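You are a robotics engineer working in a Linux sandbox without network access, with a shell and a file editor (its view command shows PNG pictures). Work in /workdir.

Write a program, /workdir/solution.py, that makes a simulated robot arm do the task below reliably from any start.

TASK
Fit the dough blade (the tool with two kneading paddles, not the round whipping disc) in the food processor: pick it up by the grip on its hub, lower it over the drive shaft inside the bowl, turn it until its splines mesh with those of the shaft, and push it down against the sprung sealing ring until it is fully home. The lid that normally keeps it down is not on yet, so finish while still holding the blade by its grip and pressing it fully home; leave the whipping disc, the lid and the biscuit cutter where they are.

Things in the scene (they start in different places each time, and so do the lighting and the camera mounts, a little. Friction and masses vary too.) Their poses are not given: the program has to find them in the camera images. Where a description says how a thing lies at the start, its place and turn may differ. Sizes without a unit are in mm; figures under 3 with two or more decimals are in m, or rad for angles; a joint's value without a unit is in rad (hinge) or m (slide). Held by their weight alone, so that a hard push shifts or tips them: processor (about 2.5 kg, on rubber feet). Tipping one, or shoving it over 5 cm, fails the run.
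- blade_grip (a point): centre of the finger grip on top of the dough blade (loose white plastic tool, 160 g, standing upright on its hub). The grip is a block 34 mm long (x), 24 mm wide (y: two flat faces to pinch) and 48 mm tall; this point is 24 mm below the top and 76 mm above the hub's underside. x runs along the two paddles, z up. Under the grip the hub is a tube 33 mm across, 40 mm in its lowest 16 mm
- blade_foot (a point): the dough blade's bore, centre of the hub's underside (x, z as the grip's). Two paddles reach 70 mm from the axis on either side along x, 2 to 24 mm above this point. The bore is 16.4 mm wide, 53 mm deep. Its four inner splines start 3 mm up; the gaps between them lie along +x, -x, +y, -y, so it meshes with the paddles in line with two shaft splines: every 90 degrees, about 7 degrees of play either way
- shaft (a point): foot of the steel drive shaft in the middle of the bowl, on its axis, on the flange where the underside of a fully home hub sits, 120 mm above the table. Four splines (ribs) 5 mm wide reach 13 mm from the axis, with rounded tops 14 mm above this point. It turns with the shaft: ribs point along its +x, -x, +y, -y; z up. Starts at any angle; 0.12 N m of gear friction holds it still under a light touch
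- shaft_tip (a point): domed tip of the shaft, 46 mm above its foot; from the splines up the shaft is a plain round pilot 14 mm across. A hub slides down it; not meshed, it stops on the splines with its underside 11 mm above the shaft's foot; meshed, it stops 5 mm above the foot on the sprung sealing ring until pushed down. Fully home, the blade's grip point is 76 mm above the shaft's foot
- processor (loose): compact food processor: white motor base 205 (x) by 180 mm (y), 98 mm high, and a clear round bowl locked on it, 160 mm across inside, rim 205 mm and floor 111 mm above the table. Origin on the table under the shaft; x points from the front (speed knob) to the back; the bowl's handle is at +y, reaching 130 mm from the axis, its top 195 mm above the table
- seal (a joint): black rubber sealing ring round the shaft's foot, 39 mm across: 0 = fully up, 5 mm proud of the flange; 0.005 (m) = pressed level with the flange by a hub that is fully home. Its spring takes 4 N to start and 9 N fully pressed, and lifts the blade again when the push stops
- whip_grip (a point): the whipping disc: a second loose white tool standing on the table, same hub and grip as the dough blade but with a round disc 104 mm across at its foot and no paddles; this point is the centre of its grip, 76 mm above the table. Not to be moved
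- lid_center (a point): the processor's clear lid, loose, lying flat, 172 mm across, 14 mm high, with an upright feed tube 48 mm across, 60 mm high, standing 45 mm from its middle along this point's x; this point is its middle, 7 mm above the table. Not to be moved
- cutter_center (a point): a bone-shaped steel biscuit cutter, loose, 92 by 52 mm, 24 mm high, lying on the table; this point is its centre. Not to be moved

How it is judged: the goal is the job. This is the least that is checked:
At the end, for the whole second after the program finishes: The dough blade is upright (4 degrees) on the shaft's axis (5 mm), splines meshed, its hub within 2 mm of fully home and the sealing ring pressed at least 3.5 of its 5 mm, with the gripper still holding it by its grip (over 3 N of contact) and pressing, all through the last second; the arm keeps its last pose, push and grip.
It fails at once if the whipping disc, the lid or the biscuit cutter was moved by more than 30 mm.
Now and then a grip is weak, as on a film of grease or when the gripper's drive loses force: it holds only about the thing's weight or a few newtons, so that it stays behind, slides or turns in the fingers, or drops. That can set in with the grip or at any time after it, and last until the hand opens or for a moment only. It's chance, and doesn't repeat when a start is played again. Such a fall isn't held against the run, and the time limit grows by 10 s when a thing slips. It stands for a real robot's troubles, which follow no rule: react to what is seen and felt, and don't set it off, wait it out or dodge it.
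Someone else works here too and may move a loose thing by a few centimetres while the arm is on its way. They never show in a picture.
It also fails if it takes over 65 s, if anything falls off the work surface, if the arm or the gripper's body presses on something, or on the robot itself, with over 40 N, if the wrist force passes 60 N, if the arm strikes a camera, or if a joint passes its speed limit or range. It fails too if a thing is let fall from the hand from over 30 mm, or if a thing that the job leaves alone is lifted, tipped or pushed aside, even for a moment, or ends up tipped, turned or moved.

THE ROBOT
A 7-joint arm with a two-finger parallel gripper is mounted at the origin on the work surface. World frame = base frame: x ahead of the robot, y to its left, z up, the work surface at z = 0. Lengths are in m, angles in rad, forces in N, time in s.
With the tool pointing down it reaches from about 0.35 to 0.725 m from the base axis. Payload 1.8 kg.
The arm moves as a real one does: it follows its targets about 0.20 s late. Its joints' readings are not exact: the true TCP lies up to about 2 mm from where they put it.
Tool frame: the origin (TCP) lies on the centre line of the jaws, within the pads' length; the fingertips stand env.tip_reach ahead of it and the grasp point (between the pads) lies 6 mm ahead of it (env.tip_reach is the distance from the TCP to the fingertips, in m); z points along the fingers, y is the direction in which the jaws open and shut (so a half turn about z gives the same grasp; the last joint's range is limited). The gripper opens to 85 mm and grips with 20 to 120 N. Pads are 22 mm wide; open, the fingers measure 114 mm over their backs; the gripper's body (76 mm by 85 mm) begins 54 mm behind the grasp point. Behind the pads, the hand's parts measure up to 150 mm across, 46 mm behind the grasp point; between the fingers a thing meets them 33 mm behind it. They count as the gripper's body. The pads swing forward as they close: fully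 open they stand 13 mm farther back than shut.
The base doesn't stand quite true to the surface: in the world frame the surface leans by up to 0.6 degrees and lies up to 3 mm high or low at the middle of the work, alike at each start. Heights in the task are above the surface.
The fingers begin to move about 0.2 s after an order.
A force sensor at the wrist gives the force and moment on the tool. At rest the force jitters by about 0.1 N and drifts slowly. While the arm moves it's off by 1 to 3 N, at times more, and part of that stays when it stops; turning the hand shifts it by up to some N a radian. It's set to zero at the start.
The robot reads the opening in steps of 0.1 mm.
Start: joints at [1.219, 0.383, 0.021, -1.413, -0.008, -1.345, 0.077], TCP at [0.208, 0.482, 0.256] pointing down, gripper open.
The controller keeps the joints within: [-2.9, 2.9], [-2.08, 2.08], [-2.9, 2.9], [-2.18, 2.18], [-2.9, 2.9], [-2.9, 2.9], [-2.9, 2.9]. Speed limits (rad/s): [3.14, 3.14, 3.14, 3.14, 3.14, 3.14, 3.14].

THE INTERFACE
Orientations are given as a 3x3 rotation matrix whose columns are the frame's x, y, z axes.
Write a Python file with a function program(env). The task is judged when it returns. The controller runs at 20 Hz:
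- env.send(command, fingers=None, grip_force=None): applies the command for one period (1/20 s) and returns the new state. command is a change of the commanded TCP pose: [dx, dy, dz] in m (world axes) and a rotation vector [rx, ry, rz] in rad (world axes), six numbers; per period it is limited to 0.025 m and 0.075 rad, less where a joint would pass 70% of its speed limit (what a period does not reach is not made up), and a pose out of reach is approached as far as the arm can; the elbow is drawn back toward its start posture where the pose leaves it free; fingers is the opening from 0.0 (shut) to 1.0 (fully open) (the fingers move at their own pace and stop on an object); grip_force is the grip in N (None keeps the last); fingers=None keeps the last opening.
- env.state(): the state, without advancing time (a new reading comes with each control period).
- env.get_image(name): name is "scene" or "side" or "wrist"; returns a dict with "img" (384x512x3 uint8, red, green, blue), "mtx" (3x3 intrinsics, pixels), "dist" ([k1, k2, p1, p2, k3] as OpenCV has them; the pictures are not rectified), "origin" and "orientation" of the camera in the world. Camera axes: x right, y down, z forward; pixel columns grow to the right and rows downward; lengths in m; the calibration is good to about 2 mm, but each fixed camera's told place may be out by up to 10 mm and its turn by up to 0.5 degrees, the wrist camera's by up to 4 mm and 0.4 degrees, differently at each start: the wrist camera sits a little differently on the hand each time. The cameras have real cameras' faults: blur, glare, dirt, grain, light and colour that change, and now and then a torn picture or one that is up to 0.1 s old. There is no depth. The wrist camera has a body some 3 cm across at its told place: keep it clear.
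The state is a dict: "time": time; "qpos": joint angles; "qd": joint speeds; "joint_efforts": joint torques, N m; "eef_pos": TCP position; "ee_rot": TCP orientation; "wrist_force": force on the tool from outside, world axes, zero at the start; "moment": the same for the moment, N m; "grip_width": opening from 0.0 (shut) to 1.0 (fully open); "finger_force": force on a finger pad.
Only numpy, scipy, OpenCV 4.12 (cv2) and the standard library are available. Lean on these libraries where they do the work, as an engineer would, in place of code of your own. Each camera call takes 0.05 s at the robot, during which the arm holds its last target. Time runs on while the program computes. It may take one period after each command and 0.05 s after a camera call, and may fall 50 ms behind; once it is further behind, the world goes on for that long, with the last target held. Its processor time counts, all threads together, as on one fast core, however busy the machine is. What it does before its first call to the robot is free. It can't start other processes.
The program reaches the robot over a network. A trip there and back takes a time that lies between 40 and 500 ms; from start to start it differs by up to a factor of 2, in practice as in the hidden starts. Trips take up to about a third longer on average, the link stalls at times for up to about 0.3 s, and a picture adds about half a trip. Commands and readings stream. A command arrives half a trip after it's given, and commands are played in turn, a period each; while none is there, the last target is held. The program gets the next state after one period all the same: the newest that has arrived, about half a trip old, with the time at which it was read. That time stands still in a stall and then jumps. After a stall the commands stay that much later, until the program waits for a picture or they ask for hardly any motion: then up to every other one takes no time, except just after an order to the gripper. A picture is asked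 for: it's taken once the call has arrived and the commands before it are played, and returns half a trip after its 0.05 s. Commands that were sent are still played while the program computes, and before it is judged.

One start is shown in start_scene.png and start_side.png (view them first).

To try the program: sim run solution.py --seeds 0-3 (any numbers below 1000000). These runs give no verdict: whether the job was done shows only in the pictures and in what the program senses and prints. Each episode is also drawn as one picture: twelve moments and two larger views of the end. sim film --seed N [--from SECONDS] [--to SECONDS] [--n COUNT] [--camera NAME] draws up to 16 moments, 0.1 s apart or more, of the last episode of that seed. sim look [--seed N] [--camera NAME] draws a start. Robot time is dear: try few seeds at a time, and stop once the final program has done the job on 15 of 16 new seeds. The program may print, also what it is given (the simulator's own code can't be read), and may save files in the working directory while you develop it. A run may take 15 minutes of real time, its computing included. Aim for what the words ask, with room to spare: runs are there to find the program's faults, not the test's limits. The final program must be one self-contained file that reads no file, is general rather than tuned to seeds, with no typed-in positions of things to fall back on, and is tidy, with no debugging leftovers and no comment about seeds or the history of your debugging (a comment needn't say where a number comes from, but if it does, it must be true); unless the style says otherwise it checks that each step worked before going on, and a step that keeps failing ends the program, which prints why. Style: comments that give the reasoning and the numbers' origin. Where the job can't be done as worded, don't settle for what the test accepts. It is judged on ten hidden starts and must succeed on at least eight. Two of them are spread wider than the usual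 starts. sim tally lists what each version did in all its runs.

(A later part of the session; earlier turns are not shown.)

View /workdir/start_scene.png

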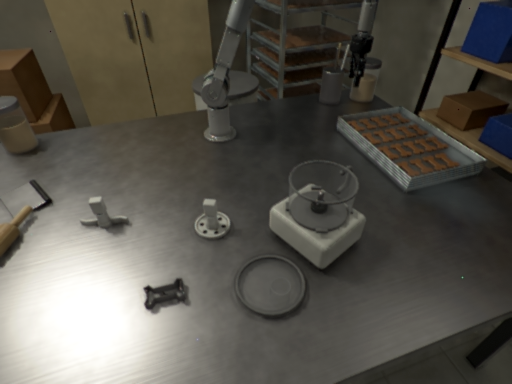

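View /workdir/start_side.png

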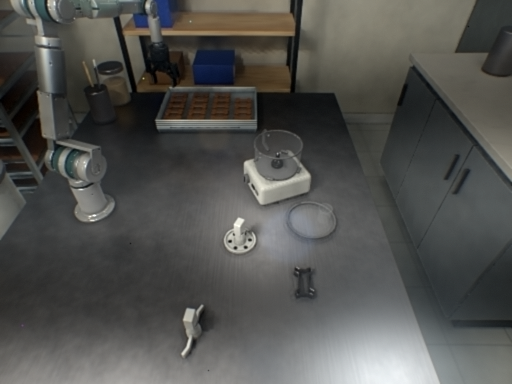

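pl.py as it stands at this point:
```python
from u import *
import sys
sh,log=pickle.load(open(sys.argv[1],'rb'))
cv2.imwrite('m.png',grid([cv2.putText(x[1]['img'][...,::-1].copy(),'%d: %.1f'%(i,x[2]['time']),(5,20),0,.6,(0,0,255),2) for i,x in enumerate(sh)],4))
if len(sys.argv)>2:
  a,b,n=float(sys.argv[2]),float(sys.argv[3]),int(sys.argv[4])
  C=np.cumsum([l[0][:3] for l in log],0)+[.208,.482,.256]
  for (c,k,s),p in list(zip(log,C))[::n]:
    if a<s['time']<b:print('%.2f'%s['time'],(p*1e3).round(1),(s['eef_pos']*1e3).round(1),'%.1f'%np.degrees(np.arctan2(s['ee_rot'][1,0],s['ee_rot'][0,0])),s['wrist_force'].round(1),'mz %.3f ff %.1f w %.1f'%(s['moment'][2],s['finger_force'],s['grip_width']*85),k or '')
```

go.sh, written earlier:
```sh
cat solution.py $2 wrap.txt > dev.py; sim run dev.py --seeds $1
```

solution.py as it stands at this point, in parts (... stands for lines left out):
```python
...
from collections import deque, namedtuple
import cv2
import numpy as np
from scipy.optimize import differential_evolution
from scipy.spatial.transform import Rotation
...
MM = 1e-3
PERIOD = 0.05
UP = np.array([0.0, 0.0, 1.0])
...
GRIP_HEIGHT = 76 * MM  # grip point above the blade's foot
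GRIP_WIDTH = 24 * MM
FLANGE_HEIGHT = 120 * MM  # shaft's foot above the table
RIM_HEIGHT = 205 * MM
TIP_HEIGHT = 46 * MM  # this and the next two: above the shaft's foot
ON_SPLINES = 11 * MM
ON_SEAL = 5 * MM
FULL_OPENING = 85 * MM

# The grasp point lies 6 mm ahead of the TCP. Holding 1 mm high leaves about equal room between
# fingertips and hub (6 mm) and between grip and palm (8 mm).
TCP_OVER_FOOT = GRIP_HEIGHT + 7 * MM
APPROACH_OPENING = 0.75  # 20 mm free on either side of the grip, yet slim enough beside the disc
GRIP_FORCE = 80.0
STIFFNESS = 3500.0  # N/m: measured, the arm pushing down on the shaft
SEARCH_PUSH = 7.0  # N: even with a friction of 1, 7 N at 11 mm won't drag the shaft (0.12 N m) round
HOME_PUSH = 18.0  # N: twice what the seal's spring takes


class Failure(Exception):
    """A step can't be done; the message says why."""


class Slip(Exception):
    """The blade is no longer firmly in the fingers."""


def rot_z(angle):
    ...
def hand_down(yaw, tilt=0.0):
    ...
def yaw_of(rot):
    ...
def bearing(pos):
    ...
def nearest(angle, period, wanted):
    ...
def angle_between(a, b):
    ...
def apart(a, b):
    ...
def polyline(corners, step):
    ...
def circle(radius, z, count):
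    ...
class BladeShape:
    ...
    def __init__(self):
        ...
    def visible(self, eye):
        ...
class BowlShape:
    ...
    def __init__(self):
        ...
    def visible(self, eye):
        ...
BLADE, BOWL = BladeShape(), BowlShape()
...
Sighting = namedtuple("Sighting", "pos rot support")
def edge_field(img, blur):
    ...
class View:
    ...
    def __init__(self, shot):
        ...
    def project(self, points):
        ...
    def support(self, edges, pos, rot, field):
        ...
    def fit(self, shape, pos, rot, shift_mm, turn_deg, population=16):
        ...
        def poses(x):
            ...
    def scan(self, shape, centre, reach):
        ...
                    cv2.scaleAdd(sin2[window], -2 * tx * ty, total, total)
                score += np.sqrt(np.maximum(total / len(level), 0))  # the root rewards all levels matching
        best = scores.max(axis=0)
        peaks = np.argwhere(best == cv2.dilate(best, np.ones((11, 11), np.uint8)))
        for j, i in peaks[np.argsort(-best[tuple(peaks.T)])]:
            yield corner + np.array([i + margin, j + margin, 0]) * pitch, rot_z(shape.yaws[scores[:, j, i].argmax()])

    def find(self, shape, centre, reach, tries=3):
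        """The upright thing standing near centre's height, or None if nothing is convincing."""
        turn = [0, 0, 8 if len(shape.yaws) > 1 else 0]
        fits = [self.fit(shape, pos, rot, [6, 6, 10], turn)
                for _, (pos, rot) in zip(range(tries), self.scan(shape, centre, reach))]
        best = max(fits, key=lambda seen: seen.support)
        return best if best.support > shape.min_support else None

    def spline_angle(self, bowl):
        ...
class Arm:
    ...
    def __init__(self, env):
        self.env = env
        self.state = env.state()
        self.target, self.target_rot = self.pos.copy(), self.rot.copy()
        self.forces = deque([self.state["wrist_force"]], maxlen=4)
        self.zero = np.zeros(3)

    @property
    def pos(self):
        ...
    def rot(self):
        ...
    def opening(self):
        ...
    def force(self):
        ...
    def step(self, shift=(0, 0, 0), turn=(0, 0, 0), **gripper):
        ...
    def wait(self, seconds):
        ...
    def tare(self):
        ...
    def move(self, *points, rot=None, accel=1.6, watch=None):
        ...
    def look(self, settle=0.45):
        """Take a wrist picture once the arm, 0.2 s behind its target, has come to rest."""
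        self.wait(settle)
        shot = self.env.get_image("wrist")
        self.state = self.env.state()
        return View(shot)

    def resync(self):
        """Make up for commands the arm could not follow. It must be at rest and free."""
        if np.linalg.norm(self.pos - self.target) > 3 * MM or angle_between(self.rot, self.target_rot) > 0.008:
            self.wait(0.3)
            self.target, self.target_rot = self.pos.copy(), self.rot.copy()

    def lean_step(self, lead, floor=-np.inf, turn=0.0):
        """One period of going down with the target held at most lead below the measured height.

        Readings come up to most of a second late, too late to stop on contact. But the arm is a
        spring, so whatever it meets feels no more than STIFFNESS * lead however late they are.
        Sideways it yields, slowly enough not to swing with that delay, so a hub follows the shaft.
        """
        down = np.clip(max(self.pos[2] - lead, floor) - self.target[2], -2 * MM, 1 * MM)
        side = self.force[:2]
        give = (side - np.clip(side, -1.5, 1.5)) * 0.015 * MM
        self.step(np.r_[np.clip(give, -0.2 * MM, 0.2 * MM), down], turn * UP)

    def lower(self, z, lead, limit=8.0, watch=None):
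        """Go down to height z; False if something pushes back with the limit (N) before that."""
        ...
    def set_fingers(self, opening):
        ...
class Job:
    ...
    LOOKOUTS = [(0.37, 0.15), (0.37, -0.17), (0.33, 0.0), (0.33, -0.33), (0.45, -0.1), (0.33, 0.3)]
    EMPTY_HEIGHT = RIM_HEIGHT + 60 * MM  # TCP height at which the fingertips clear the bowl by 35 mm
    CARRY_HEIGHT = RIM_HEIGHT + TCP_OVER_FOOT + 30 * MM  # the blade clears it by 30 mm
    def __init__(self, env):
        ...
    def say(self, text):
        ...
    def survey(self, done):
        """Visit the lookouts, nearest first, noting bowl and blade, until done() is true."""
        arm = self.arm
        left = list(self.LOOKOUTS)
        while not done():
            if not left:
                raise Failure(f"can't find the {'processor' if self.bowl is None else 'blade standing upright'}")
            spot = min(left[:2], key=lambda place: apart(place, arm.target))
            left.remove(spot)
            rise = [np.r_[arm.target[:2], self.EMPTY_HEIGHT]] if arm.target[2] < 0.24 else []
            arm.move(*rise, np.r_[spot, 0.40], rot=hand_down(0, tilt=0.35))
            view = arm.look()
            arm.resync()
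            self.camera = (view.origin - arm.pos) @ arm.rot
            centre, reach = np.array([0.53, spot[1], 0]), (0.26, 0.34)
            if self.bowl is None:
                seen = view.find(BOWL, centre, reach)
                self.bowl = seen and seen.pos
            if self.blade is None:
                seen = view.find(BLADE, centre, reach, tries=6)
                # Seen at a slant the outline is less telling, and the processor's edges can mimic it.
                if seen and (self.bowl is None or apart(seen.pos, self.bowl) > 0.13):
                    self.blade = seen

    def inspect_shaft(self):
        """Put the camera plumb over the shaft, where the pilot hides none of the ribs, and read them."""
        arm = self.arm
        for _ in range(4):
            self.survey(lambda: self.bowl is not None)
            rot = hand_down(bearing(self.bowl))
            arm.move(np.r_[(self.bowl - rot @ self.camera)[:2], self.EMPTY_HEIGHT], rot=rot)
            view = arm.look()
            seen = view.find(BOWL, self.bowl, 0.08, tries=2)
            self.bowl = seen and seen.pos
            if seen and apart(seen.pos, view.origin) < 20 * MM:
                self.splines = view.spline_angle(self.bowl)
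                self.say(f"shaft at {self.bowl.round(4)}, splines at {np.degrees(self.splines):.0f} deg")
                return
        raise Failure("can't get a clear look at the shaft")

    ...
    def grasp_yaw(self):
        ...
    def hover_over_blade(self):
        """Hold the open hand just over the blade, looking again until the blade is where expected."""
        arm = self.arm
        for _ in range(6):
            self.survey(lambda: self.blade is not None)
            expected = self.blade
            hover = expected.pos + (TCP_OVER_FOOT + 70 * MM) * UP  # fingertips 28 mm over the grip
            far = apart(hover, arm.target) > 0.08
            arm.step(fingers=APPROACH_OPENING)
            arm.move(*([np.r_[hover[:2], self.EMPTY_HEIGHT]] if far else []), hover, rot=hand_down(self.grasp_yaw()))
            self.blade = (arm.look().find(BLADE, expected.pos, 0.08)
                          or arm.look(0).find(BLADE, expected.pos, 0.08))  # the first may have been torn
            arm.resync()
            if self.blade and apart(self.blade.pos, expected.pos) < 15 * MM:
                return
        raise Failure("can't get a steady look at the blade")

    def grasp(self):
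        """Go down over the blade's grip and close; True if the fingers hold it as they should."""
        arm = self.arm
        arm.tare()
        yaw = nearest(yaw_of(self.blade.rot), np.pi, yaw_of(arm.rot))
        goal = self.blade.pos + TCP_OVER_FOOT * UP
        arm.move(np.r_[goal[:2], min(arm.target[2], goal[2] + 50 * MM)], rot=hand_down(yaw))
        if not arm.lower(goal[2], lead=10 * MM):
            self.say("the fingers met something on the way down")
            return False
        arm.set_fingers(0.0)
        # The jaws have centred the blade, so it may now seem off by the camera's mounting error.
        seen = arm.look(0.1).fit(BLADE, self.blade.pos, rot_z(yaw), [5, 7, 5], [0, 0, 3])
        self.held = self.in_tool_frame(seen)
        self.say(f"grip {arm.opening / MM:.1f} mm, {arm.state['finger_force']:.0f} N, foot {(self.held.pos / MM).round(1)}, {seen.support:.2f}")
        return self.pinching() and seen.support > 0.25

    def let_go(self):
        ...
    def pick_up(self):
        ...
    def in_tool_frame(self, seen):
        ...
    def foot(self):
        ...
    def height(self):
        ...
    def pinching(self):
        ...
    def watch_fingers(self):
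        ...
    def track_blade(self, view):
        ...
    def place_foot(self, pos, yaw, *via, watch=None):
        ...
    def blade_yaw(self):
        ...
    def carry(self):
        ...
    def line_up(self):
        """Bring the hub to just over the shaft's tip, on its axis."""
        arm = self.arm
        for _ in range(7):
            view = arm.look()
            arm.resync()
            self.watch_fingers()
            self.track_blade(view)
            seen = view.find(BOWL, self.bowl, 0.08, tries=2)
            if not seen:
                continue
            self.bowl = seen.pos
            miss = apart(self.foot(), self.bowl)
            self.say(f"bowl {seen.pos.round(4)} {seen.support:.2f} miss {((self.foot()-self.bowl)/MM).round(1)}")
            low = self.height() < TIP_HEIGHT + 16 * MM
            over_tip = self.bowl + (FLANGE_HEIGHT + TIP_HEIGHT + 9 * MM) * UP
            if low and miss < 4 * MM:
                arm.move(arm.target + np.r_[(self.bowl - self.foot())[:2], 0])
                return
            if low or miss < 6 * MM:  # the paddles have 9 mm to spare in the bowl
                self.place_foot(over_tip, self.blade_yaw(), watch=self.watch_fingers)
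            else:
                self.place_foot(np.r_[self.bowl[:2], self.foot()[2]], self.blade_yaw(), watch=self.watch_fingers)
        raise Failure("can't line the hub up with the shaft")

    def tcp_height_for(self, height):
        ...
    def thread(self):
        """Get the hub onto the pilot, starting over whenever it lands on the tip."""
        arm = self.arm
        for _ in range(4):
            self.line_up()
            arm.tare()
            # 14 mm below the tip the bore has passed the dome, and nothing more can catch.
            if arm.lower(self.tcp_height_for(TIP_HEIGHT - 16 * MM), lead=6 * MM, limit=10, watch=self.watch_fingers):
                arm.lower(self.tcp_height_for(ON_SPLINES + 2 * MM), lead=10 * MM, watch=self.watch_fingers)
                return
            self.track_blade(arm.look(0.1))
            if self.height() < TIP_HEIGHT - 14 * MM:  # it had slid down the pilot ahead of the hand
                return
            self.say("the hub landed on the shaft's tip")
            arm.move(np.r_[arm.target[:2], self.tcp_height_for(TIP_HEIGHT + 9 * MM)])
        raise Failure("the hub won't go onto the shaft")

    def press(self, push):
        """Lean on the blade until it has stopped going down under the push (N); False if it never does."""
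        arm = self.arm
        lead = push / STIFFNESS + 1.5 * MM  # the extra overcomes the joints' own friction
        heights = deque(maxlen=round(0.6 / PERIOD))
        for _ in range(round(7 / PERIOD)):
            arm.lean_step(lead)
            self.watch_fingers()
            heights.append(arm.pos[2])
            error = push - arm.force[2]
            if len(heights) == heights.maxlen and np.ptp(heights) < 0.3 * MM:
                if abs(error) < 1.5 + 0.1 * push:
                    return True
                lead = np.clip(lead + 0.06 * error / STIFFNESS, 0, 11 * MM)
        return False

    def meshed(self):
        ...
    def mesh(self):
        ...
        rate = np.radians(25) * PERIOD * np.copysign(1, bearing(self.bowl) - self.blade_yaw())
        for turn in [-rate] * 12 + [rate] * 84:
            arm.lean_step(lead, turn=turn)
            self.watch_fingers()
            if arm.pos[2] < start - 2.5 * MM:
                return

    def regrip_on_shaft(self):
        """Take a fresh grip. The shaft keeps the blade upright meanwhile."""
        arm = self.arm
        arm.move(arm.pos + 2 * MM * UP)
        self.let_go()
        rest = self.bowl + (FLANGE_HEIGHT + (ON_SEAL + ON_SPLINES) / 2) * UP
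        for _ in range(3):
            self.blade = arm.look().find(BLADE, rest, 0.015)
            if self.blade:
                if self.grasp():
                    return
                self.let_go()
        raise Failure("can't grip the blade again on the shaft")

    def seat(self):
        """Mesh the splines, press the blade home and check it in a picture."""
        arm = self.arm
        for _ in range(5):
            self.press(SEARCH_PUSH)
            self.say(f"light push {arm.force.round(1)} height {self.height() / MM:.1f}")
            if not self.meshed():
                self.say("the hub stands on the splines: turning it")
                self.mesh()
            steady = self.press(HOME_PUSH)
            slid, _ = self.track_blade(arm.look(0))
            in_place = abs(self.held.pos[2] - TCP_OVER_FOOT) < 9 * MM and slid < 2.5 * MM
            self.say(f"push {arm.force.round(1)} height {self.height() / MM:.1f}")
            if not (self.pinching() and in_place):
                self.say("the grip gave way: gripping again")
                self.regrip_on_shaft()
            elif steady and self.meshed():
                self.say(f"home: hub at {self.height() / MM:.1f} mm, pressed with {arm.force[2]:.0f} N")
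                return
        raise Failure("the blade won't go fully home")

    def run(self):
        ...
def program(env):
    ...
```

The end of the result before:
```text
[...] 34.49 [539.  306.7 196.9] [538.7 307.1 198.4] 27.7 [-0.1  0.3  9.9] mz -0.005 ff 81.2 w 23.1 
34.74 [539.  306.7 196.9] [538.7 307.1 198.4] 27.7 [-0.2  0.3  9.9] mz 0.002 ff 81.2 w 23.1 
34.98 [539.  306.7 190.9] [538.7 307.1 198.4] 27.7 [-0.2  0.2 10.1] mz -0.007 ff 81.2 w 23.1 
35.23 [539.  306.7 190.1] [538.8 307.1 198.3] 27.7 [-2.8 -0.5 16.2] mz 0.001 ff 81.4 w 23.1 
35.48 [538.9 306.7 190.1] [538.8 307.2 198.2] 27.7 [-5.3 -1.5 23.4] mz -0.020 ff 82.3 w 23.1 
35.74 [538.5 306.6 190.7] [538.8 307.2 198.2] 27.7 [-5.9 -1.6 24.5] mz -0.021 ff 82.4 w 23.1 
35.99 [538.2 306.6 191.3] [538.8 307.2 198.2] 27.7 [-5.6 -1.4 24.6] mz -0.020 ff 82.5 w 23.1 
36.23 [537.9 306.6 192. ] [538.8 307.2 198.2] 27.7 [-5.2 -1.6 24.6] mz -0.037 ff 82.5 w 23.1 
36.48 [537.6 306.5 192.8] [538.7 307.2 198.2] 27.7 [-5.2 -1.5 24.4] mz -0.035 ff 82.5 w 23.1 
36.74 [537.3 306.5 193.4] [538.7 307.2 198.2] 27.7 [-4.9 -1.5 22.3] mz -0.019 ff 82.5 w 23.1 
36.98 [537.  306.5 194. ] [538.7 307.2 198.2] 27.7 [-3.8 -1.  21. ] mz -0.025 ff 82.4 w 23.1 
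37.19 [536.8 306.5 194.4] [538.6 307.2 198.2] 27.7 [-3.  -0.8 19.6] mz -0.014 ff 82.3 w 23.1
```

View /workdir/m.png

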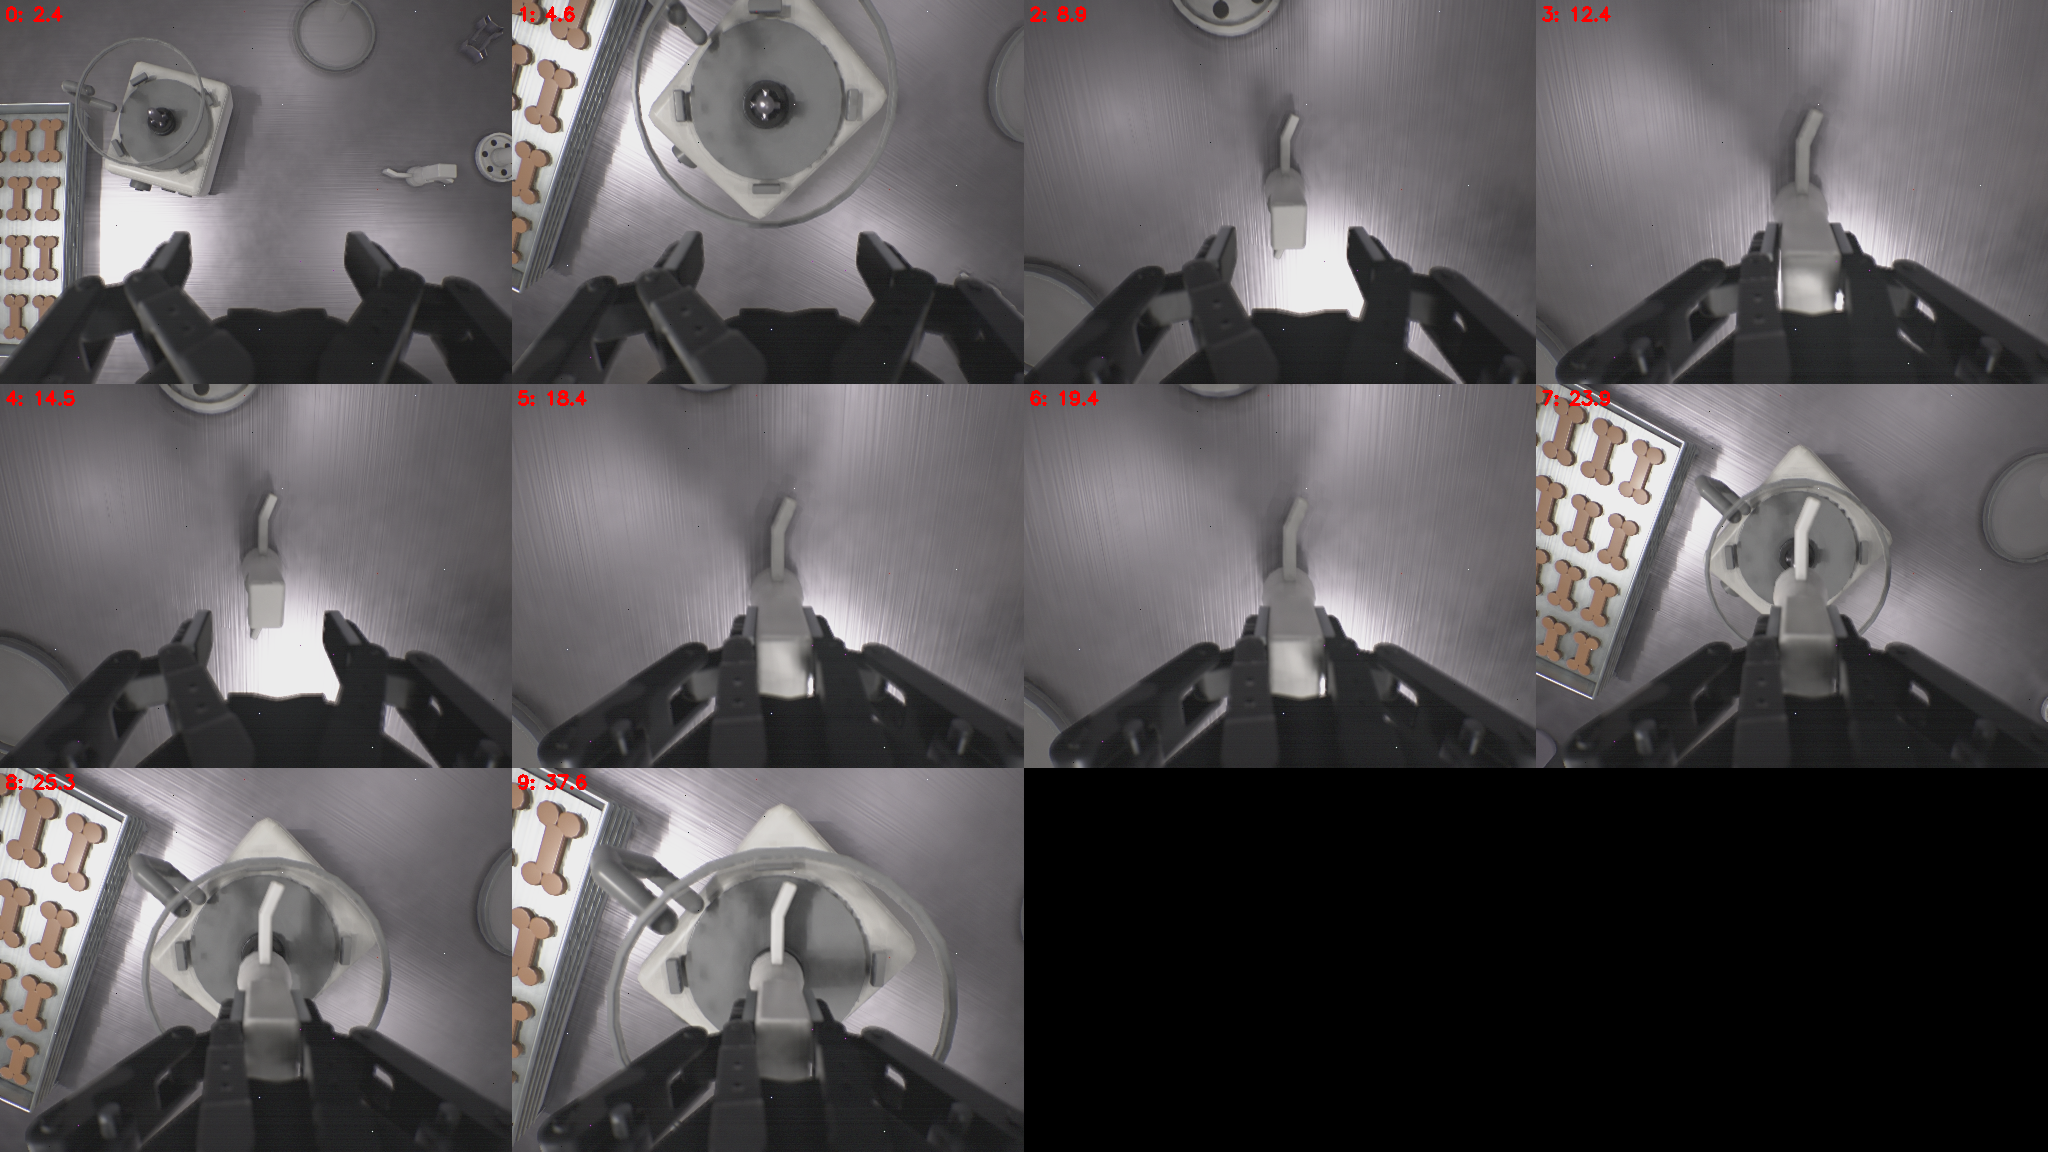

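```bash
cd /workdir; python3 pl.py data/run_7_7000.pkl 22.4 26.6 1 | cut -c1-75; python3 pl.py data/run_6_7001.pkl 13 17 2| cut -c1-75;python3 pl.py data/run_6_7001.pkl 10 11 8;python3 pl.py data/run_7_7000.pkl 18 19 8;python3 pl.py data/run_6_7001.pkl 17 29 8
```

```text
22.43 [532.4 262.6 317.7] [520.5 195.8 319.3] 1.8 [ 0.9  0.4 -1.3] mz -0.03
22.48 [533.6 270.2 317.7] [522.3 208.  319.4] 4.7 [ 0.3  0.5 -1.4] mz -0.02
22.53 [534.7 277.  317.8] [524.2 221.5 319.4] 7.9 [ 0.5 -0.8 -1.9] mz -0.01
22.57 [535.7 283.  317.8] [525.6 230.3 319.4] 10.1 [ 1.  -0.2 -1.4] mz -0.0
22.62 [536.5 288.2 317.8] [527.2 240.2 319.4] 12.5 [ 0.4  0.  -1.2] mz -0.0
22.68 [537.3 292.7 317.8] [528.6 249.5 319.4] 14.7 [ 0.5  0.6 -1.7] mz -0.0
22.73 [537.8 296.5 317.8] [529.9 258.1 319.4] 16.8 [ 0.6  1.  -1.1] mz -0.0
22.77 [538.3 299.5 317.8] [531.  266.  319.4] 18.7 [ 0.6  0.5 -1.6] mz -0.0
22.82 [538.7 301.9 317.8] [532.  273.  319.4] 20.4 [ 0.3  0.5 -1.6] mz -0.0
22.88 [539.  303.7 317.8] [533.  279.2 319.4] 21.9 [ 0.   0.4 -1.9] mz -0.0
22.92 [539.2 304.9 317.8] [533.7 283.8 319.4] 23.0 [-0.   0.9 -1.5] mz 0.00
22.98 [539.3 305.7 317.9] [534.6 289.5 319.4] 24.2 [ 0.3  0.6 -2.1] mz -0.0
23.03 [539.4 306.1 317.9] [535.6 294.3 319.3] 25.2 [ 0.5  0.4 -1.5] mz 0.00
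23.07 [539.4 306.3 317.9] [536.3 297.2 319.2] 25.9 [ 0.6  0.3 -2.1] mz 0.00
23.13 [539.4 306.3 317.9] [536.8 300.9 318.9] 26.6 [ 0.   0.3 -1.7] mz -0.0
23.18 [539.4 306.3 317.9] [536.8 303.1 318.7] 27.0 [-0.2  0.9 -1.6] mz 0.00
23.23 [539.4 306.3 317.9] [537.4 304.8 318.5] 27.3 [-0.1  0.6 -1.6] mz -0.0
23.27 [539.4 306.3 317.9] [538.2 304.9 318.5] 27.5 [-0.1  0.4 -1.9] mz -0.0
23.33 [539.4 306.3 317.9] [539.1 304.7 318.5] 27.6 [ 0.3  0.3 -1.4] mz -0.0
23.38 [539.4 306.3 317.9] [539.3 304.9 318.4] 27.6 [ 0.1  0.4 -1.4] mz -0.0
23.43 [539.4 306.3 317.9] [539.6 304.7 318.3] 27.6 [ 0.2  0.4 -1.7] mz -0.0
23.48 [539.4 306.3 317.9] [540.3 303.9 318.3] 27.5 [ 0.3  0.3 -1.5] mz -0.0
23.52 [539.4 306.3 317.9] [540.6 303.6 318.3] 27.5 [ 0.1  0.5 -1.5] mz -0.0
23.58 [539.4 306.3 317.9] [541.1 303.  318.3] 27.5 [ 0.3 -0.4 -1.7] mz -0.0
23.62 [539.4 306.3 317.9] [540.8 303.5 318.3] 27.5 [ 0.1 -0.2 -1.6] mz -0.0
23.99 [539.4 306.3 317.6] [538.9 306.4 318.1] 27.8 [ 0.4  0.  -1.6] mz -0.0
24.05 [539.4 306.3 316. ] [538.9 306.3 318.1] 27.7 [ 0.2  0.1 -1.7] mz -0.0
24.11 [539.3 306.4 312.3] [539.2 306.  318.1] 27.7 [ 0.4  0.  -1.7] mz -0.0
24.16 [539.3 306.4 306.4] [539.4 305.8 318.1] 27.7 [ 0.3 -0.2 -1.6] mz -0.0
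24.21 [539.1 306.5 298.6] [539.4 306.  318. ] 27.7 [ 0.1 -0.1 -1.6] mz 0.00
24.26 [539.  306.5 289.6] [539.6 306.5 317.8] 27.7 [ 0.   0.2 -1.7] mz 0.00
24.30 [538.9 306.6 280.3] [540.2 307.1 317.6] 27.7 [ 0.1  0.7 -0.7] mz -0.0
24.36 [538.8 306.7 271.4] [541.  306.8 315.1] 27.7 [ 0.1  0.2 -0.5] mz -0.0
24.40 [538.6 306.7 263.8] [541.  306.6 311.2] 27.7 [ 0.7  0.4 -1. ] mz -0.0
24.46 [538.6 306.8 258.1] [540.3 307.  304.2] 27.7 [ 0.5  0.5 -1.4] mz -0.0
24.50 [538.5 306.8 254.6] [539.9 307.5 298.5] 27.7 [ 0.2  0.3 -1.5] mz -0.0
24.56 [538.5 306.8 253.2] [539.7 307.8 289.6] 27.7 [ 0.4  0.4 -1.8] mz -0.0
24.60 [538.5 306.8 253. ] [539.7 307.8 283.1] 27.7 [ 0.1  0.2 -1.7] mz -0.0
24.65 [538.5 306.8 253. ] [539.6 307.7 275.8] 27.7 [ 0.8  0.4 -2.2] mz -0.0
24.69 [538.5 306.8 253. ] [539.4 307.8 270.4] 27.7 [ 0.4  0.7 -2.3] mz -0.0
24.75 [538.5 306.8 253. ] [539.1 307.8 264.3] 27.7 [ 0.4  0.4 -2.5] mz -0.0
24.80 [538.5 306.8 253. ] [538.9 307.6 260.6] 27.7 [ 0.3  0.4 -2.3] mz -0.0
24.85 [538.5 306.8 253. ] [538.8 307.4 258.2] 27.7 [ 0.5 -0.1 -2. ] mz -0.0
24.90 [538.5 306.8 253. ] [538.8 307.2 256.6] 27.7 [ 0.4  0.1 -1.5] mz -0.0
24.95 [538.5 306.8 253. ] [538.7 307.2 255.6] 27.7 [ 0.5  0.4 -1.6] mz -0.0
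25.00 [538.5 306.8 253. ] [538.6 307.1 254.9] 27.7 [ 0.2  0.2 -1.8] mz -0.0
25.05 [538.5 306.8 253. ] [538.5 307.1 254.4] 27.7 [ 0.3  0.6 -1.7] mz -0.0
25.44 [538.6 306.8 253. ] [536.9 309.  252.8] 28.0 [ 0.5  0.1 -1.7] mz -0.0
25.49 [539.  306.7 253. ] [536.4 309.9 252.8] 28.1 [ 0.5  0.3 -1.2] mz -0.0
25.53 [539.4 306.7 253. ] [536.  310.3 252.7] 28.1 [-0.2  0.4 -1.7] mz -0.0
25.58 [539.5 306.7 253. ] [536.2 310.1 252.7] 28.1 [ 0.4  0.7 -1.5] mz -0.0
25.63 [539.5 306.7 253. ] [536.4 309.6 252.7] 28.1 [ 0.5  0.4 -1.6] mz -0.0
25.69 [539.5 306.7 253. ] [536.4 309.1 252.3] 28.0 [ 0.3  0.6 -1.5] mz -0.0
25.73 [539.5 306.7 253. ] [536.7 308.4 251.9] 28.0 [ 0.3  0.4 -1.6] mz -0.0
25.78 [539.5 306.7 253. ] [537.3 307.6 251.8] 27.9 [ 0.3  0.1 -1.7] mz -0.0
25.83 [539.5 306.7 251. ] [538.  307.1 252. ] 27.8 [ 0.   0.3 -1.8] mz -0.0
25.89 [539.5 306.7 249. ] [539.1 306.  252.4] 27.7 [ 0.1  0.4 -1.6] mz -0.0
25.94 [539.5 306.7 247. ] [539.9 305.1 252.6] 27.6 [ 0.3 -0.2 -1.6] mz -0.0
25.98 [539.5 306.7 245.1] [540.1 304.9 252.8] 27.6 [ 0.8  0.  -1.3] mz -0.0
26.03 [539.5 306.7 245.2] [539.6 305.3 252.5] 27.6 [ 0.2  0.2 -1.2] mz -0.0
26.08 [539.5 306.7 244.9] [539.1 306.2 252. ] 27.7 [-0.2  0.3 -1.6] mz -0.0
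26.14 [539.5 306.7 244.4] [539.4 307.6 251.4] 27.7 [-0.3  0.6 -1.4] mz -0.0
26.19 [539.5 306.7 243.8] [540.5 307.9 250.7] 27.7 [ 0.8  0.7 -1.2] mz -0.0
26.23 [539.5 306.7 243.2] [540.7 307.8 250. ] 27.8 [ 0.6  0.3 -1.3] mz -0.0
26.29 [539.5 306.7 242.5] [540.2 307.6 248.2] 27.7 [ 0.   0.5 -1.8] mz -0.0
26.33 [539.5 306.7 240.7] [540.2 307.2 247.3] 27.7 [ 0.5  0.2 -1.7] mz -0.0
26.38 [539.5 306.7 239.8] [540.1 307.1 246.5] 27.7 [ 0.5  0.2 -1.6] mz -0.0
26.44 [539.5 306.7 238.9] [539.8 307.1 245.5] 27.7 [ 0.4  0.3 -1.9] mz -0.0
26.49 [539.5 306.7 237.9] [539.6 307.1 244.6] 27.7 [ 0.6  0.5 -1.7] mz -0.0
26.52 [539.5 306.7 237. ] [539.6 307.1 243.9] 27.7 [ 0.5  0.4 -1.7] mz -0.0
26.58 [539.5 306.7 236.4] [539.5 307.  242.6] 27.7 [ 0.4  0.5 -1.8] mz -0.0
13.07 [522.5 168.6 310.9] [476.7  37.1 315.5] 11.6 [ 1.6 -1.2 -1.4] mz 0.04
13.18 [529.3 188.2 310.4] [489.8  73.4 315.2] 16.5 [ 0.9 -0.5 -1.4] mz 0.03
13.28 [533.2 199.5 310.2] [501.4 109.3 314.5] 21.1 [ 0.3 -1.  -2. ] mz 0.03
13.37 [534.7 203.6 310.1] [510.8 140.  313.9] 25.2 [ 0.3 -0.6 -0.9] mz 0.02
13.47 [534.8 204.  310. ] [519.6 169.8 312.9] 29.0 [-0.5  0.5 -1.2] mz 0.02
13.57 [534.8 204.  310. ] [525.7 188.8 312.3] 31.5 [ 0.4  0.5 -1.4] mz 0.01
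13.68 [534.8 204.  310. ] [529.1 200.7 311.7] 33.1 [ 0.3  0.6 -1.1] mz 0.02
13.78 [534.8 204.  310. ] [532.3 203.1 311.4] 33.7 [ 0.1 -0.3 -0.6] mz 0.02
13.88 [534.8 204.  310. ] [533.3 204.6 310.9] 33.9 [-0.1 -0.1 -1.1] mz 0.00
14.42 [534.8 204.  309.8] [534.6 204.  310.4] 33.9 [ 0.2  0.  -1.2] mz 0.02
14.53 [534.8 204.  304.3] [534.6 204.  310.4] 33.9 [ 0.1 -0.1 -0.9] mz 0.02
14.62 [534.7 204.1 290.7] [534.7 203.8 310.3] 33.9 [ 0.1 -0.1 -1. ] mz 0.01
14.72 [534.6 204.2 273. ] [535.2 204.2 309.6] 33.9 [ 0.1 -0.   0.1] mz 0.01
14.82 [534.5 204.2 258.3] [536.4 204.5 302.8] 33.9 [ 0.4 -0.1 -0.1] mz 0.02
14.92 [534.5 204.3 251.5] [535.5 205.1 289.4] 33.9 [-0.5 -0.2 -0.8] mz 0.02
15.03 [534.5 204.3 250.9] [535.5 205.2 273.7] 33.9 [-0.5 -0.4 -0.7] mz 0.02
15.12 [534.5 204.3 250.9] [535.1 205.2 262.3] 33.9 [ 0.5  0.3 -1.5] mz 0.02
15.22 [534.5 204.3 250.9] [534.8 204.9 256. ] 33.9 [ 0.4  0.1 -1.3] mz 0.02
15.32 [534.5 204.3 250.9] [534.7 204.6 253.4] 33.9 [ 0.1 -0.2 -1.2] mz 0.01
15.43 [534.5 204.3 250.9] [534.5 204.6 252.3] 33.9 [ 0.3 -0.  -1. ] mz 0.03
15.87 [534.6 204.3 250.9] [534.2 204.4 251.2] 33.9 [ 0.3 -0.2 -1. ] mz 0.02
15.97 [535.  204.6 250.9] [534.2 204.4 251.1] 33.9 [ 0.3 -0.  -0.9] mz 0.02
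16.07 [535.1 204.6 250.9] [534.2 204.4 251.1] 33.9 [ 0.2 -0.  -0.9] mz 0.03
16.18 [535.1 204.6 250.9] [534.1 204.4 250.6] 33.9 [ 0.1 -0.1 -0.8] mz 0.02
16.27 [535.1 204.6 248.9] [534.  204.4 250.2] 33.9 [ 0.3 -0.1 -1.1] mz 0.01
16.38 [535.1 204.6 244.9] [533.8 204.4 249.9] 33.9 [ 0.1 -0.1 -0.9] mz 0.02
16.48 [535.1 204.6 242.2] [533.8 204.3 249.5] 33.9 [-0.  -0.2 -0.9] mz 0.02
16.57 [535.1 204.6 241.6] [535.4 205.  248.6] 33.9 [ 0.4 -0.  -1.1] mz 0.03
16.68 [535.1 204.6 240.3] [536.  205.2 246.5] 33.9 [ 0.3 -0.  -1. ] mz 0.02
16.77 [535.1 204.6 237.6] [535.5 205.3 244.2] 33.9 [ 0.3 -0.5 -1.4] mz 0.02
16.88 [535.1 204.6 235.7] [535.3 205.  242.4] 33.9 [ 0.2  0.1 -0.8] mz 0.02
16.97 [535.1 204.6 233.8] [535.2 204.9 240.4] 33.9 [ 0.1 -0.3 -0.9] mz 0.02
10.37 [440.8 -66.1  78.6] [440.7 -65.8  78.4] -1.9 [-0.1 -0.6  7.3] mz 0.057 ff 80.2 w 23.0 
10.76 [440.8 -66.1  93.4] [438.6 -65.8  81.6] -2.1 [ 0.  -1.6 -1.4] mz 0.059 ff 79.3 w 23.0 
18.44 [ 461.1 -183.5   78.2] [ 461.3 -183.6   78.6] -90.8 [ 0.1 -1.3  5.7] mz -0.083 ff 80.2 w 23.0 
18.84 [ 461.1 -183.5   92.9] [ 457.8 -181.3   79.2] -91.1 [ 0.6 -0.8 -2.3] mz -0.091 ff 79.4 w 23.0 
17.05 [535.1 204.6 231.8] [535.  204.9 238.7] 33.9 [ 0.  -0.3 -1. ] mz 0.024 ff 79.3 w 23.0 
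17.47 [535.1 204.6 226. ] [534.9 204.8 232.6] 33.9 [ 0.3 -0.2 -1.2] mz 0.018 ff 79.3 w 23.0 
17.88 [535.1 204.6 218. ] [534.8 204.8 226.9] 33.9 [ 0.3 -0.1 -1. ] mz 0.016 ff 79.3 w 23.0 
18.27 [535.1 204.6 209.6] [534.8 204.8 219.2] 33.9 [ 0.1 -0.1 -1.3] mz 0.014 ff 79.3 w 23.0 
18.68 [535.1 204.6 207.1] [534.8 204.8 211. ] 33.9 [ 0.1 -0.2 -1. ] mz 0.007 ff 79.3 w 23.0 
19.07 [535.1 204.6 203.6] [534.9 204.8 207.7] 33.9 [ 0.1 -0.1 -0.9] mz 0.021 ff 79.3 w 23.0 
19.48 [535.1 204.6 199.4] [534.9 204.8 204. ] 33.9 [-0.2  0.1  2. ] mz 0.030 ff 79.6 w 23.0 
19.88 [535.1 204.6 196.4] [534.8 204.8 201.1] 34.0 [0.  0.2 5.6] mz 0.022 ff 79.9 w 23.0 
20.15 [535.1 204.6 194.6] [534.8 204.9 199.6] 33.9 [-0.3  0.4  7.4] mz 0.016 ff 80.1 w 23.0 
20.68 [535.1 204.6 193.8] [534.8 205.  198.8] 34.0 [-2.6 -0.7 14.9] mz 0.002 ff 81.4 w 23.1 
21.07 [534.9 204.6 194.3] [534.7 205.  198.8] 34.0 [-2.8 -0.9 16.2] mz 0.008 ff 81.6 w 23.1 
21.48 [534.8 204.6 195.7] [534.7 205.  198.8] 34.0 [-2.5 -0.8 15.9] mz 0.010 ff 81.6 w 23.1 
21.88 [534.7 204.6 197. ] [534.6 205.  198.8] 34.0 [-1.  -0.3 15. ] mz 0.012 ff 81.6 w 23.1 
22.27 [534.7 204.6 197.3] [534.6 205.  198.9] 33.9 [-0.   0.3 13.9] mz 0.007 ff 81.6 w 23.1 
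22.68 [534.7 204.6 197.3] [534.6 205.  198.9] 33.9 [ 0.2  0.4 13.9] mz 0.014 ff 81.6 w 23.1 
23.07 [534.7 204.6 197.3] [534.6 205.  198.9] 33.9 [-0.   0.1 13. ] mz 0.007 ff 81.5 w 23.1 
23.48 [534.7 204.6 197.3] [534.6 205.  198.9] 33.9 [ 0.2  0.  13. ] mz 0.017 ff 81.5 w 23.1 
23.88 [534.7 204.6 197.3] [534.6 205.  198.9] 33.9 [ 0.1  0.2 12.7] mz 0.009 ff 81.4 w 23.1 
24.27 [534.7 204.6 197.3] [534.5 205.  198.9] 33.9 [ 0.   0.2 12.6] mz 0.015 ff 81.4 w 23.1 
24.67 [534.7 204.6 197.3] [534.5 205.  198.9] 33.9 [ 0.2  0.2 12.3] mz 0.018 ff 81.4 w 23.1 
25.07 [534.7 204.6 197.3] [534.5 205.  198.9] 33.9 [ 0.3  0.3 12.6] mz 0.024 ff 81.4 w 23.1 
25.48 [534.7 204.6 197.3] [534.5 205.  198.9] 33.9 [ 0.1  0.1 12.5] mz 0.009 ff 81.4 w 23.1 
25.88 [534.7 204.6 190.7] [534.5 205.  198.9] 33.9 [ 0.  -0.  12.2] mz 0.017 ff 81.4 w 23.1 
26.27 [534.6 204.6 190.6] [534.7 205.1 198.7] 34.0 [-5.  -1.5 26.1] mz 0.007 ff 82.8 w 23.1 
26.68 [534.1 204.6 191.9] [534.7 205.1 198.7] 34.0 [-5.5 -1.5 27. ] mz -0.003 ff 83.0 w 23.1 
27.07 [533.6 204.6 193.2] [534.7 205.1 198.7] 34.0 [-5.3 -1.6 26.8] mz -0.004 ff 83.0 w 23.1 
27.48 [533.2 204.6 194.5] [534.6 205.1 198.7] 34.0 [-3.7 -1.1 23.7] mz -0.002 ff 83.0 w 23.1 
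27.88 [533.  204.6 195.4] [534.5 205.1 198.8] 34.0 [-2.1 -0.8 20.5] mz 0.006 ff 82.3 w 23.1
```

```bash
cd /workdir; cat > ed.py <<'E'
s=open('solution.py').read()
def rep(a,b,n=1):
    global s
    assert s.count(a)==n,(s.count(a),a)
    s=s.replace(a,b)
def between(a,b,new):
    global s
    i=s.index(a);j=s.index(b,i);s=s[:i]+new+s[j:]
def save(): open('solution.py','w').write(s)
E
cat > e1.py <<'E'
import ed
from ed import *
between("# The grasp point lies 6 mm","APPROACH_OPENING","""# The grasp point lies 6 mm ahead of the TCP. Holding 4 mm high keeps the pads wholly on the grip
# and the fingertips 9 mm clear of the wider hub below it.
TCP_OVER_FOOT = GRIP_HEIGHT + 10 * MM
""")
between("STIFFNESS = 3500","\n\nclass Failure","""STIFFNESS = 3400.0  # N/m: measured, the arm pushing down on the shaft
HOME_PUSH = (15.0, 30.0)  # N: well over the 9 N of the seal's spring, and half the wrist's limit
""")
rep("def find(self, shape, centre, reach, tries=3):","def find(self, shape, centre, reach, tries=3, z_play_mm=10):")
rep("[6, 6, 10], turn)","[6, 6, z_play_mm], turn)")
between("    def resync(self):","    def lean_step",'''    def resync(self):
        """Correct the tracked target by the measured pose. The arm must be at rest and free.

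        The arm doesn't start exactly at its target, and drops commands it can't follow. At rest it
        also sticks or sways by a few mm, so small differences are averaged instead of believed.
        """
        if np.linalg.norm(self.pos - self.target) > 8 * MM or angle_between(self.rot, self.target_rot) > 0.03:
            self.wait(0.4)
            self.rests = 0
        self.rests += 1
        turn = Rotation.from_matrix(self.rot @ self.target_rot.T).as_rotvec()
        self.target = self.target + (self.pos - self.target) / self.rests
        self.target_rot = Rotation.from_rotvec(turn / self.rests).as_matrix() @ self.target_rot

''')
rep("        self.zero = np.zeros(3)\n","        self.zero = np.zeros(3)\n        self.rests = 0\n")
rep("""            seen = view.find(BOWL, self.bowl, 0.08, tries=2)
            self.bowl = seen and""","""            arm.resync()
            seen = view.find(BOWL, self.bowl, 0.08, tries=2)
            self.bowl = seen and""")
rep("""            expected = self.blade
            hover = expected.pos + (TCP_OVER_FOOT + 70 * MM) * UP  # fingertips 28 mm over the grip
""","""            # The bowl's wide circles tell the table's height better than the small blade does.
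            expected = np.r_[self.blade.pos[:2], self.bowl[2]]
            hover = expected + (TCP_OVER_FOOT + 70 * MM) * UP  # fingertips 31 mm over the grip
""")
rep("""(arm.look().find(BLADE, expected.pos, 0.08)
                          or arm.look(0).find(BLADE, expected.pos, 0.08))  # the first may have been torn""","""(arm.look().find(BLADE, expected, 0.08, z_play_mm=1)
                          or arm.look(0).find(BLADE, expected, 0.08, z_play_mm=1))  # the first may be torn""")
rep("apart(self.blade.pos, expected.pos) < 15","apart(self.blade.pos, expected) < 15")
rep("[5, 7, 5], [0, 0, 3]","[5, 7, 1.5], [0, 0, 3]")
between("            if low and miss < 4 * MM:","        raise Failure(\"can't line","""            # The paddles have 9 mm to spare in the bowl: go down into it only when close.
            goal = over_tip if low or miss < 6 * MM else np.r_[self.bowl[:2], self.foot()[2]]
            self.place_foot(goal, self.blade_yaw(), watch=self.watch_fingers)
            if low and miss < 5 * MM:
                return
""")
rep("ON_SPLINES + 2 * MM), lead=10","ON_SPLINES - 2 * MM), lead=10")
between("    def press(self, push):","    def regrip_on_shaft",'''    def press(self):
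        """Lean on the blade until it stands still under the full push; False if it never does."""
        arm = self.arm
        least, most = HOME_PUSH
        wanted = least + 4
        lead = wanted / STIFFNESS
        heights = deque(maxlen=round(0.5 / PERIOD))
        for _ in range(round(7 / PERIOD)):
            arm.lean_step(lead)
            self.watch_fingers()
            heights.append(arm.pos[2])
            if len(heights) == heights.maxlen and np.ptp(heights) < 0.4 * MM:
                if least < arm.force[2] < most:
                    return True
                # The arm's stiffness changes with its reach, so the lead is trimmed by feel.
                lead = np.clip(lead + 0.05 * (wanted - arm.force[2]) / STIFFNESS, 0, 10 * MM)
        return False

    def mesh(self):
        """Turn the hub on the splines under a light push until it drops between them."""
        arm = self.arm
        start = arm.pos[2]
        arm.move(np.r_[arm.target[:2], start + 2 * MM])  # right off first, or joint friction keeps the push on
        arm.wait(0.3)
        # A small misjudgement of the ribs is likeliest, so try one side before the full quarter turn.
        # At 25 deg/s the 14 deg gap takes 0.5 s to pass. Turning on when meshed only turns the shaft.
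        rate = np.radians(25) * PERIOD * np.copysign(1, bearing(self.bowl) - self.blade_yaw())
        for turn in [-rate] * 14 + [rate] * 90:
            # 2 mm give 7 N: even with a friction of 1, at 11 mm radius that won't drag the shaft (0.12 N m).
            arm.step(min(0, max(start - 2 * MM - arm.target[2], -1 * MM)) * UP, turn * UP)
            self.watch_fingers()
            if arm.pos[2] < start - 1 * MM:
                return

''')
between("            self.press(SEARCH_PUSH)","            slid, _ =","            steady = self.press()\n")
between("            elif steady and self.meshed():","                self.say(f\"home","""            elif self.height() > ON_SPLINES / 2:  # under this push it is either home or up on the splines
                self.say("the hub stands on the splines: turning it")
                self.mesh()
            elif steady:
""")
save()
E
python3 e1.py; sh go.sh 7-12
```

```text
seed 7: ran (28.07 s, 1.68 s of it while the program computed)
  peaks (forces smoothed over 0.04 s; joint_speed as a share of its limit): {'wrist_N': 16.21, 'joint_speed': 0.46}
  printed:
      4.3 s: shaft at [ 0.5637  0.241  -0.0006], splines at -24 deg
     16.0 s: grip 23.1 mm, 79 N, foot [ 0.4 -1.2 84.6], 0.60
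     16.9 s: track 0.60 [-0.   0.1  0. ] wide 0.60 [-0.3  0.1 -0.1] 0.1
     20.5 s: track 0.30 [-1.5 -1.   1.5] wide 0.36 [-11.4  -1.    0. ] 4.9
     20.5 s: bowl [0.5627 0.2404 0.0007] 0.38 miss [  1.3  -0.6 234.6]
     21.9 s: track 0.54 [-0.5 -1.   0.3] wide 0.54 [-0.5 -1.   0.6] 0.1
     21.9 s: bowl [ 0.5634  0.2402 -0.0009] 0.36 miss [ -1.3   3.1 176.7]
     26.6 s: track 0.58 [-0.5 -0.5 -0.3] wide 0.54 [  7.3  -0.9 -10.9] 14.7
     26.6 s: push [-3.3 -0.  16.7] height 0.6
     26.6 s: home: hub at 0.6 mm, pressed with 17 N
    data/run_9_9189.pkl
seed 8: ran (44.41 s, 1.72 s of it while the program computed)
  peaks (forces smoothed over 0.04 s; joint_speed as a share of its limit): {'wrist_N': 20.1, 'joint_speed': 0.42}; upsets: ['blade was moved 16 mm at 6.9 s']
  printed:
      4.6 s: shaft at [0.5194 0.276  0.    ], splines at -8 deg
     13.9 s: grip 23.1 mm, 80 N, foot [ 0.3 -1.1 84.1], 0.53
     14.9 s: track 0.48 [ 0.   0.1 -0. ] wide 0.54 [ 1.  -0.5 -4.5] 3.8
     18.5 s: track 0.26 [ 1.5 -1.   0.1] wide 0.33 [ -6.3  -1.  -32.5] 4.3
     18.5 s: bowl [ 0.5183  0.2772 -0.0021] 0.39 miss [ -5.1  -2.  204.5]
     19.9 s: track 0.31 [-0.6  1.   1.5] wide 0.43 [ 5.4  0.4 13. ] 0.6
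     19.9 s: bowl [ 0.5185  0.2771 -0.0022] 0.35 miss [  8.2  -4.7 189.6]
     21.0 s: track -0.01 [ 1.5  1.  -1.5] wide 0.08 [  5.7   0.6 -42.7] 4.4
     21.0 s: bowl [ 0.5184  0.2771 -0.0019] 0.41 miss [  6.5  -3.2 145.7]
     22.4 s: track 0.11 [ 1.5 -1.   1.5] wide 0.24 [-18.3  -0.9  15.3] 14.5
     22.4 s: bowl [ 0.5184  0.2772 -0.0018] 0.42 miss [-18.8   2.3 189.9]
     23.7 s: track 0.18 [-0.9 -0.   1.5] wide 0.21 [-0.8  1.  -2.3] 4.0
     23.7 s: bowl [0.5189 0.28   0.0051] 0.30 miss [ -0.5  -3.9 182.8]
     24.8 s: track 0.20 [-0.2  0.5 -1.4] wide 0.22 [  1.1   0.  -18.8] 0.6
     24.8 s: bowl [0.5195 0.2799 0.0049] 0.32 miss [ -1.3   1.2 175.2]
     34.8 s: track 0.22 [-1.   0.6 -1.4] wide 0.24 [-0.6  1.  11.1] 0.8
     34.8 s: push [-6.9 -4.9 18.2] height -34.7
     34.8 s: the grip gave way: gripping again
     41.4 s: grip 23.1 mm, 78 N, foot [ 1.4 -0.6 87.3], 0.56
     43.0 s: track 0.56 [-0.4 -0.  -0.6] wide 0.57 [-0.3 -0.1 -0.5] 0.0
     43.0 s: push [-3.7 -1.4 16.3] height -7.8
     43.0 s: home: hub at -7.8 mm, pressed with 16 N
    data/run_11_9190.pkl
seed 9: ran (24.07 s, 1.09 s of it while the program computed)
  peaks (forces smoothed over 0.04 s; joint_speed as a share of its limit): {'wrist_N': 20.86, 'joint_speed': 0.49}; upsets: ['blade was moved 22 mm at 6.4 s']
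  printed:
      4.1 s: shaft at [ 4.891e-01  1.468e-01 -2.000e-04], splines at -41 deg
     11.8 s: grip 23.0 mm, 80 N, foot [ 0.4  1.7 84.9], 0.56
     12.7 s: track 0.53 [ 0.5 -0.6 -1.4] wide 0.56 [ 0.8 -0.7 -3.6] 2.2
     16.8 s: track 0.34 [-1.5 -1.   0.4] wide 0.36 [-2.2 -1.   1.9] 1.3
     16.8 s: bowl [ 0.489   0.1482 -0.0026] 0.42 miss [ -0.4  -2.4 237.3]
     18.2 s: track 0.55 [ 0.7  0.1 -1.5] wide 0.56 [ 0.9  0.  -3.7] 1.0
     18.2 s: bowl [ 0.4892  0.1479 -0.002 ] 0.32 miss [ -0.2   0.3 174.8]
     22.6 s: track 0.58 [ 0.4  0.3 -1.4] wide 0.59 [0.4 0.3 0.8] 0.6
     22.6 s: push [-5.3 -0.5 21.1] height 2.8
     22.6 s: home: hub at 2.8 mm, pressed with 21 N
    data/run_8_9193.pkl
seed 10: ran (30.26 s, 1.63 s of it while the program computed)
  peaks (forces smoothed over 0.04 s; joint_speed as a share of its limit): {'wrist_N': 15.51, 'joint_speed': 0.43}
  printed:
      4.5 s: shaft at [ 0.6352  0.0913 -0.0025], splines at -2 deg
     16.9 s: grip 23.1 mm, 79 N, foot [ 0.4 -2.3 84.3], 0.51
     17.9 s: track 0.52 [ 0.6 -0.1  0.2] wide 0.52 [-0.1 -0.1 -2.4] 0.8
     22.3 s: track 0.48 [ 1.5 -0.8 -1.3] wide 0.51 [ 1.1 -0.9 -4.6] 3.4
     22.3 s: bowl [ 0.6347  0.0926 -0.0039] 0.45 miss [  0.6  -2.9 239.3]
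     23.7 s: track 0.50 [ 1.3 -0.3 -1.5] wide 0.53 [ 1.1 -0.3 -3. ] 3.0
     23.7 s: bowl [ 0.6349  0.0923 -0.0035] 0.40 miss [ -0.7   4.5 174.9]
     28.8 s: track 0.54 [0.6 0.7 1.3] wide 0.55 [-0.1  0.6 -0.4] 0.9
     28.8 s: push [-3.4 -0.2 15.5] height 2.3
     28.8 s: home: hub at 2.3 mm, pressed with 15 N
    data/run_10_9191.pkl
seed 11: ran (31.9 s, 1.61 s of it while the program computed)
  peaks (forces smoothed over 0.04 s; joint_speed as a share of its limit): {'wrist_N': 25.82, 'joint_speed': 0.68}
  printed:
      4.2 s: shaft at [ 0.4381  0.1612 -0.0035], splines at 37 deg
     14.6 s: grip 23.8 mm, 9 N, foot [ 1.  1. 83.], 0.44
     20.5 s: grip 23.1 mm, 79 N, foot [ 0.3  0.8 85.3], 0.45
     21.5 s: track 0.43 [-0.   0.3 -1.2] wide 0.45 [ 0.5  0.3 -2.6] 0.7
     24.6 s: track 0.44 [1.5 0.4 1.3] wide 0.48 [ 0.9 -0.9 -4.2] 2.8
     24.6 s: bowl [ 0.4385  0.1608 -0.0044] 0.42 miss [ 2.000e-01 -1.400e+00  2.405e+02]
     26.0 s: track 0.51 [-0.5 -0.1  1.5] wide 0.56 [ 1.2 -0.2  3.3] 0.6
     26.0 s: bowl [ 0.4383  0.1608 -0.0039] 0.40 miss [-1.000e-01  5.000e-01  1.743e+02]
     30.5 s: track 0.52 [ 0.7 -0.1  0. ] wide 0.54 [ 0.6 -0.1  1.8] 0.6
     30.5 s: push [-6.1 -1.1 24.5] height 0.4
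     30.5 s: home: hub at 0.4 mm, pressed with 24 N
    data/run_13_11405.pkl
seed 12: ran (26.72 s, 1.52 s of it while the program computed)
  peaks (forces smoothed over 0.04 s; joint_speed as a share of its limit): {'wrist_N': 22.44, 'joint_speed': 0.48}
  printed:
      4.1 s: shaft at [4.537e-01 1.589e-01 4.000e-04], splines at -45 deg
     14.6 s: grip 23.0 mm, 80 N, foot [ 0.2 -0.  83.7], 0.61
     15.5 s: track 0.58 [ 0.1  0.  -0. ] wide 0.59 [-0.2  0.1  1. ] 0.5
     19.1 s: track 0.44 [-0.1 -1.   0.6] wide 0.45 [-1.1 -1.   4.6] 1.5
     19.1 s: bowl [ 4.524e-01  1.602e-01 -2.000e-04] 0.44 miss [  0.5  -5.4 234.6]
     20.5 s: track 0.56 [-0.7 -0.8  1.5] wide 0.58 [ 0.5 -0.8  1.5] 1.0
     20.5 s: bowl [ 0.4525  0.1596 -0.    ] 0.42 miss [ -0.2   0.8 175.2]
     25.3 s: track 0.61 [-0.6  0.1  1.5] wide 0.62 [-0.2  0.1  2. ] 0.1
     25.3 s: push [-5.8 -1.4 22.4] height 0.4
     25.3 s: home: hub at 0.4 mm, pressed with 22 N
    data/run_12_11521.pkl
seed 7 drawn, picture: /workdir/pics/film_14_7.png
seed 8 drawn, picture: /workdir/pics/film_14_8.png
seed 9 drawn, picture: /workdir/pics/film_14_9.png
seed 10 drawn, picture: /workdir/pics/film_14_10.png
seed 11 drawn, picture: /workdir/pics/film_14_11.png
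seed 12 drawn, picture: /workdir/pics/film_14_12.png
6 run
```

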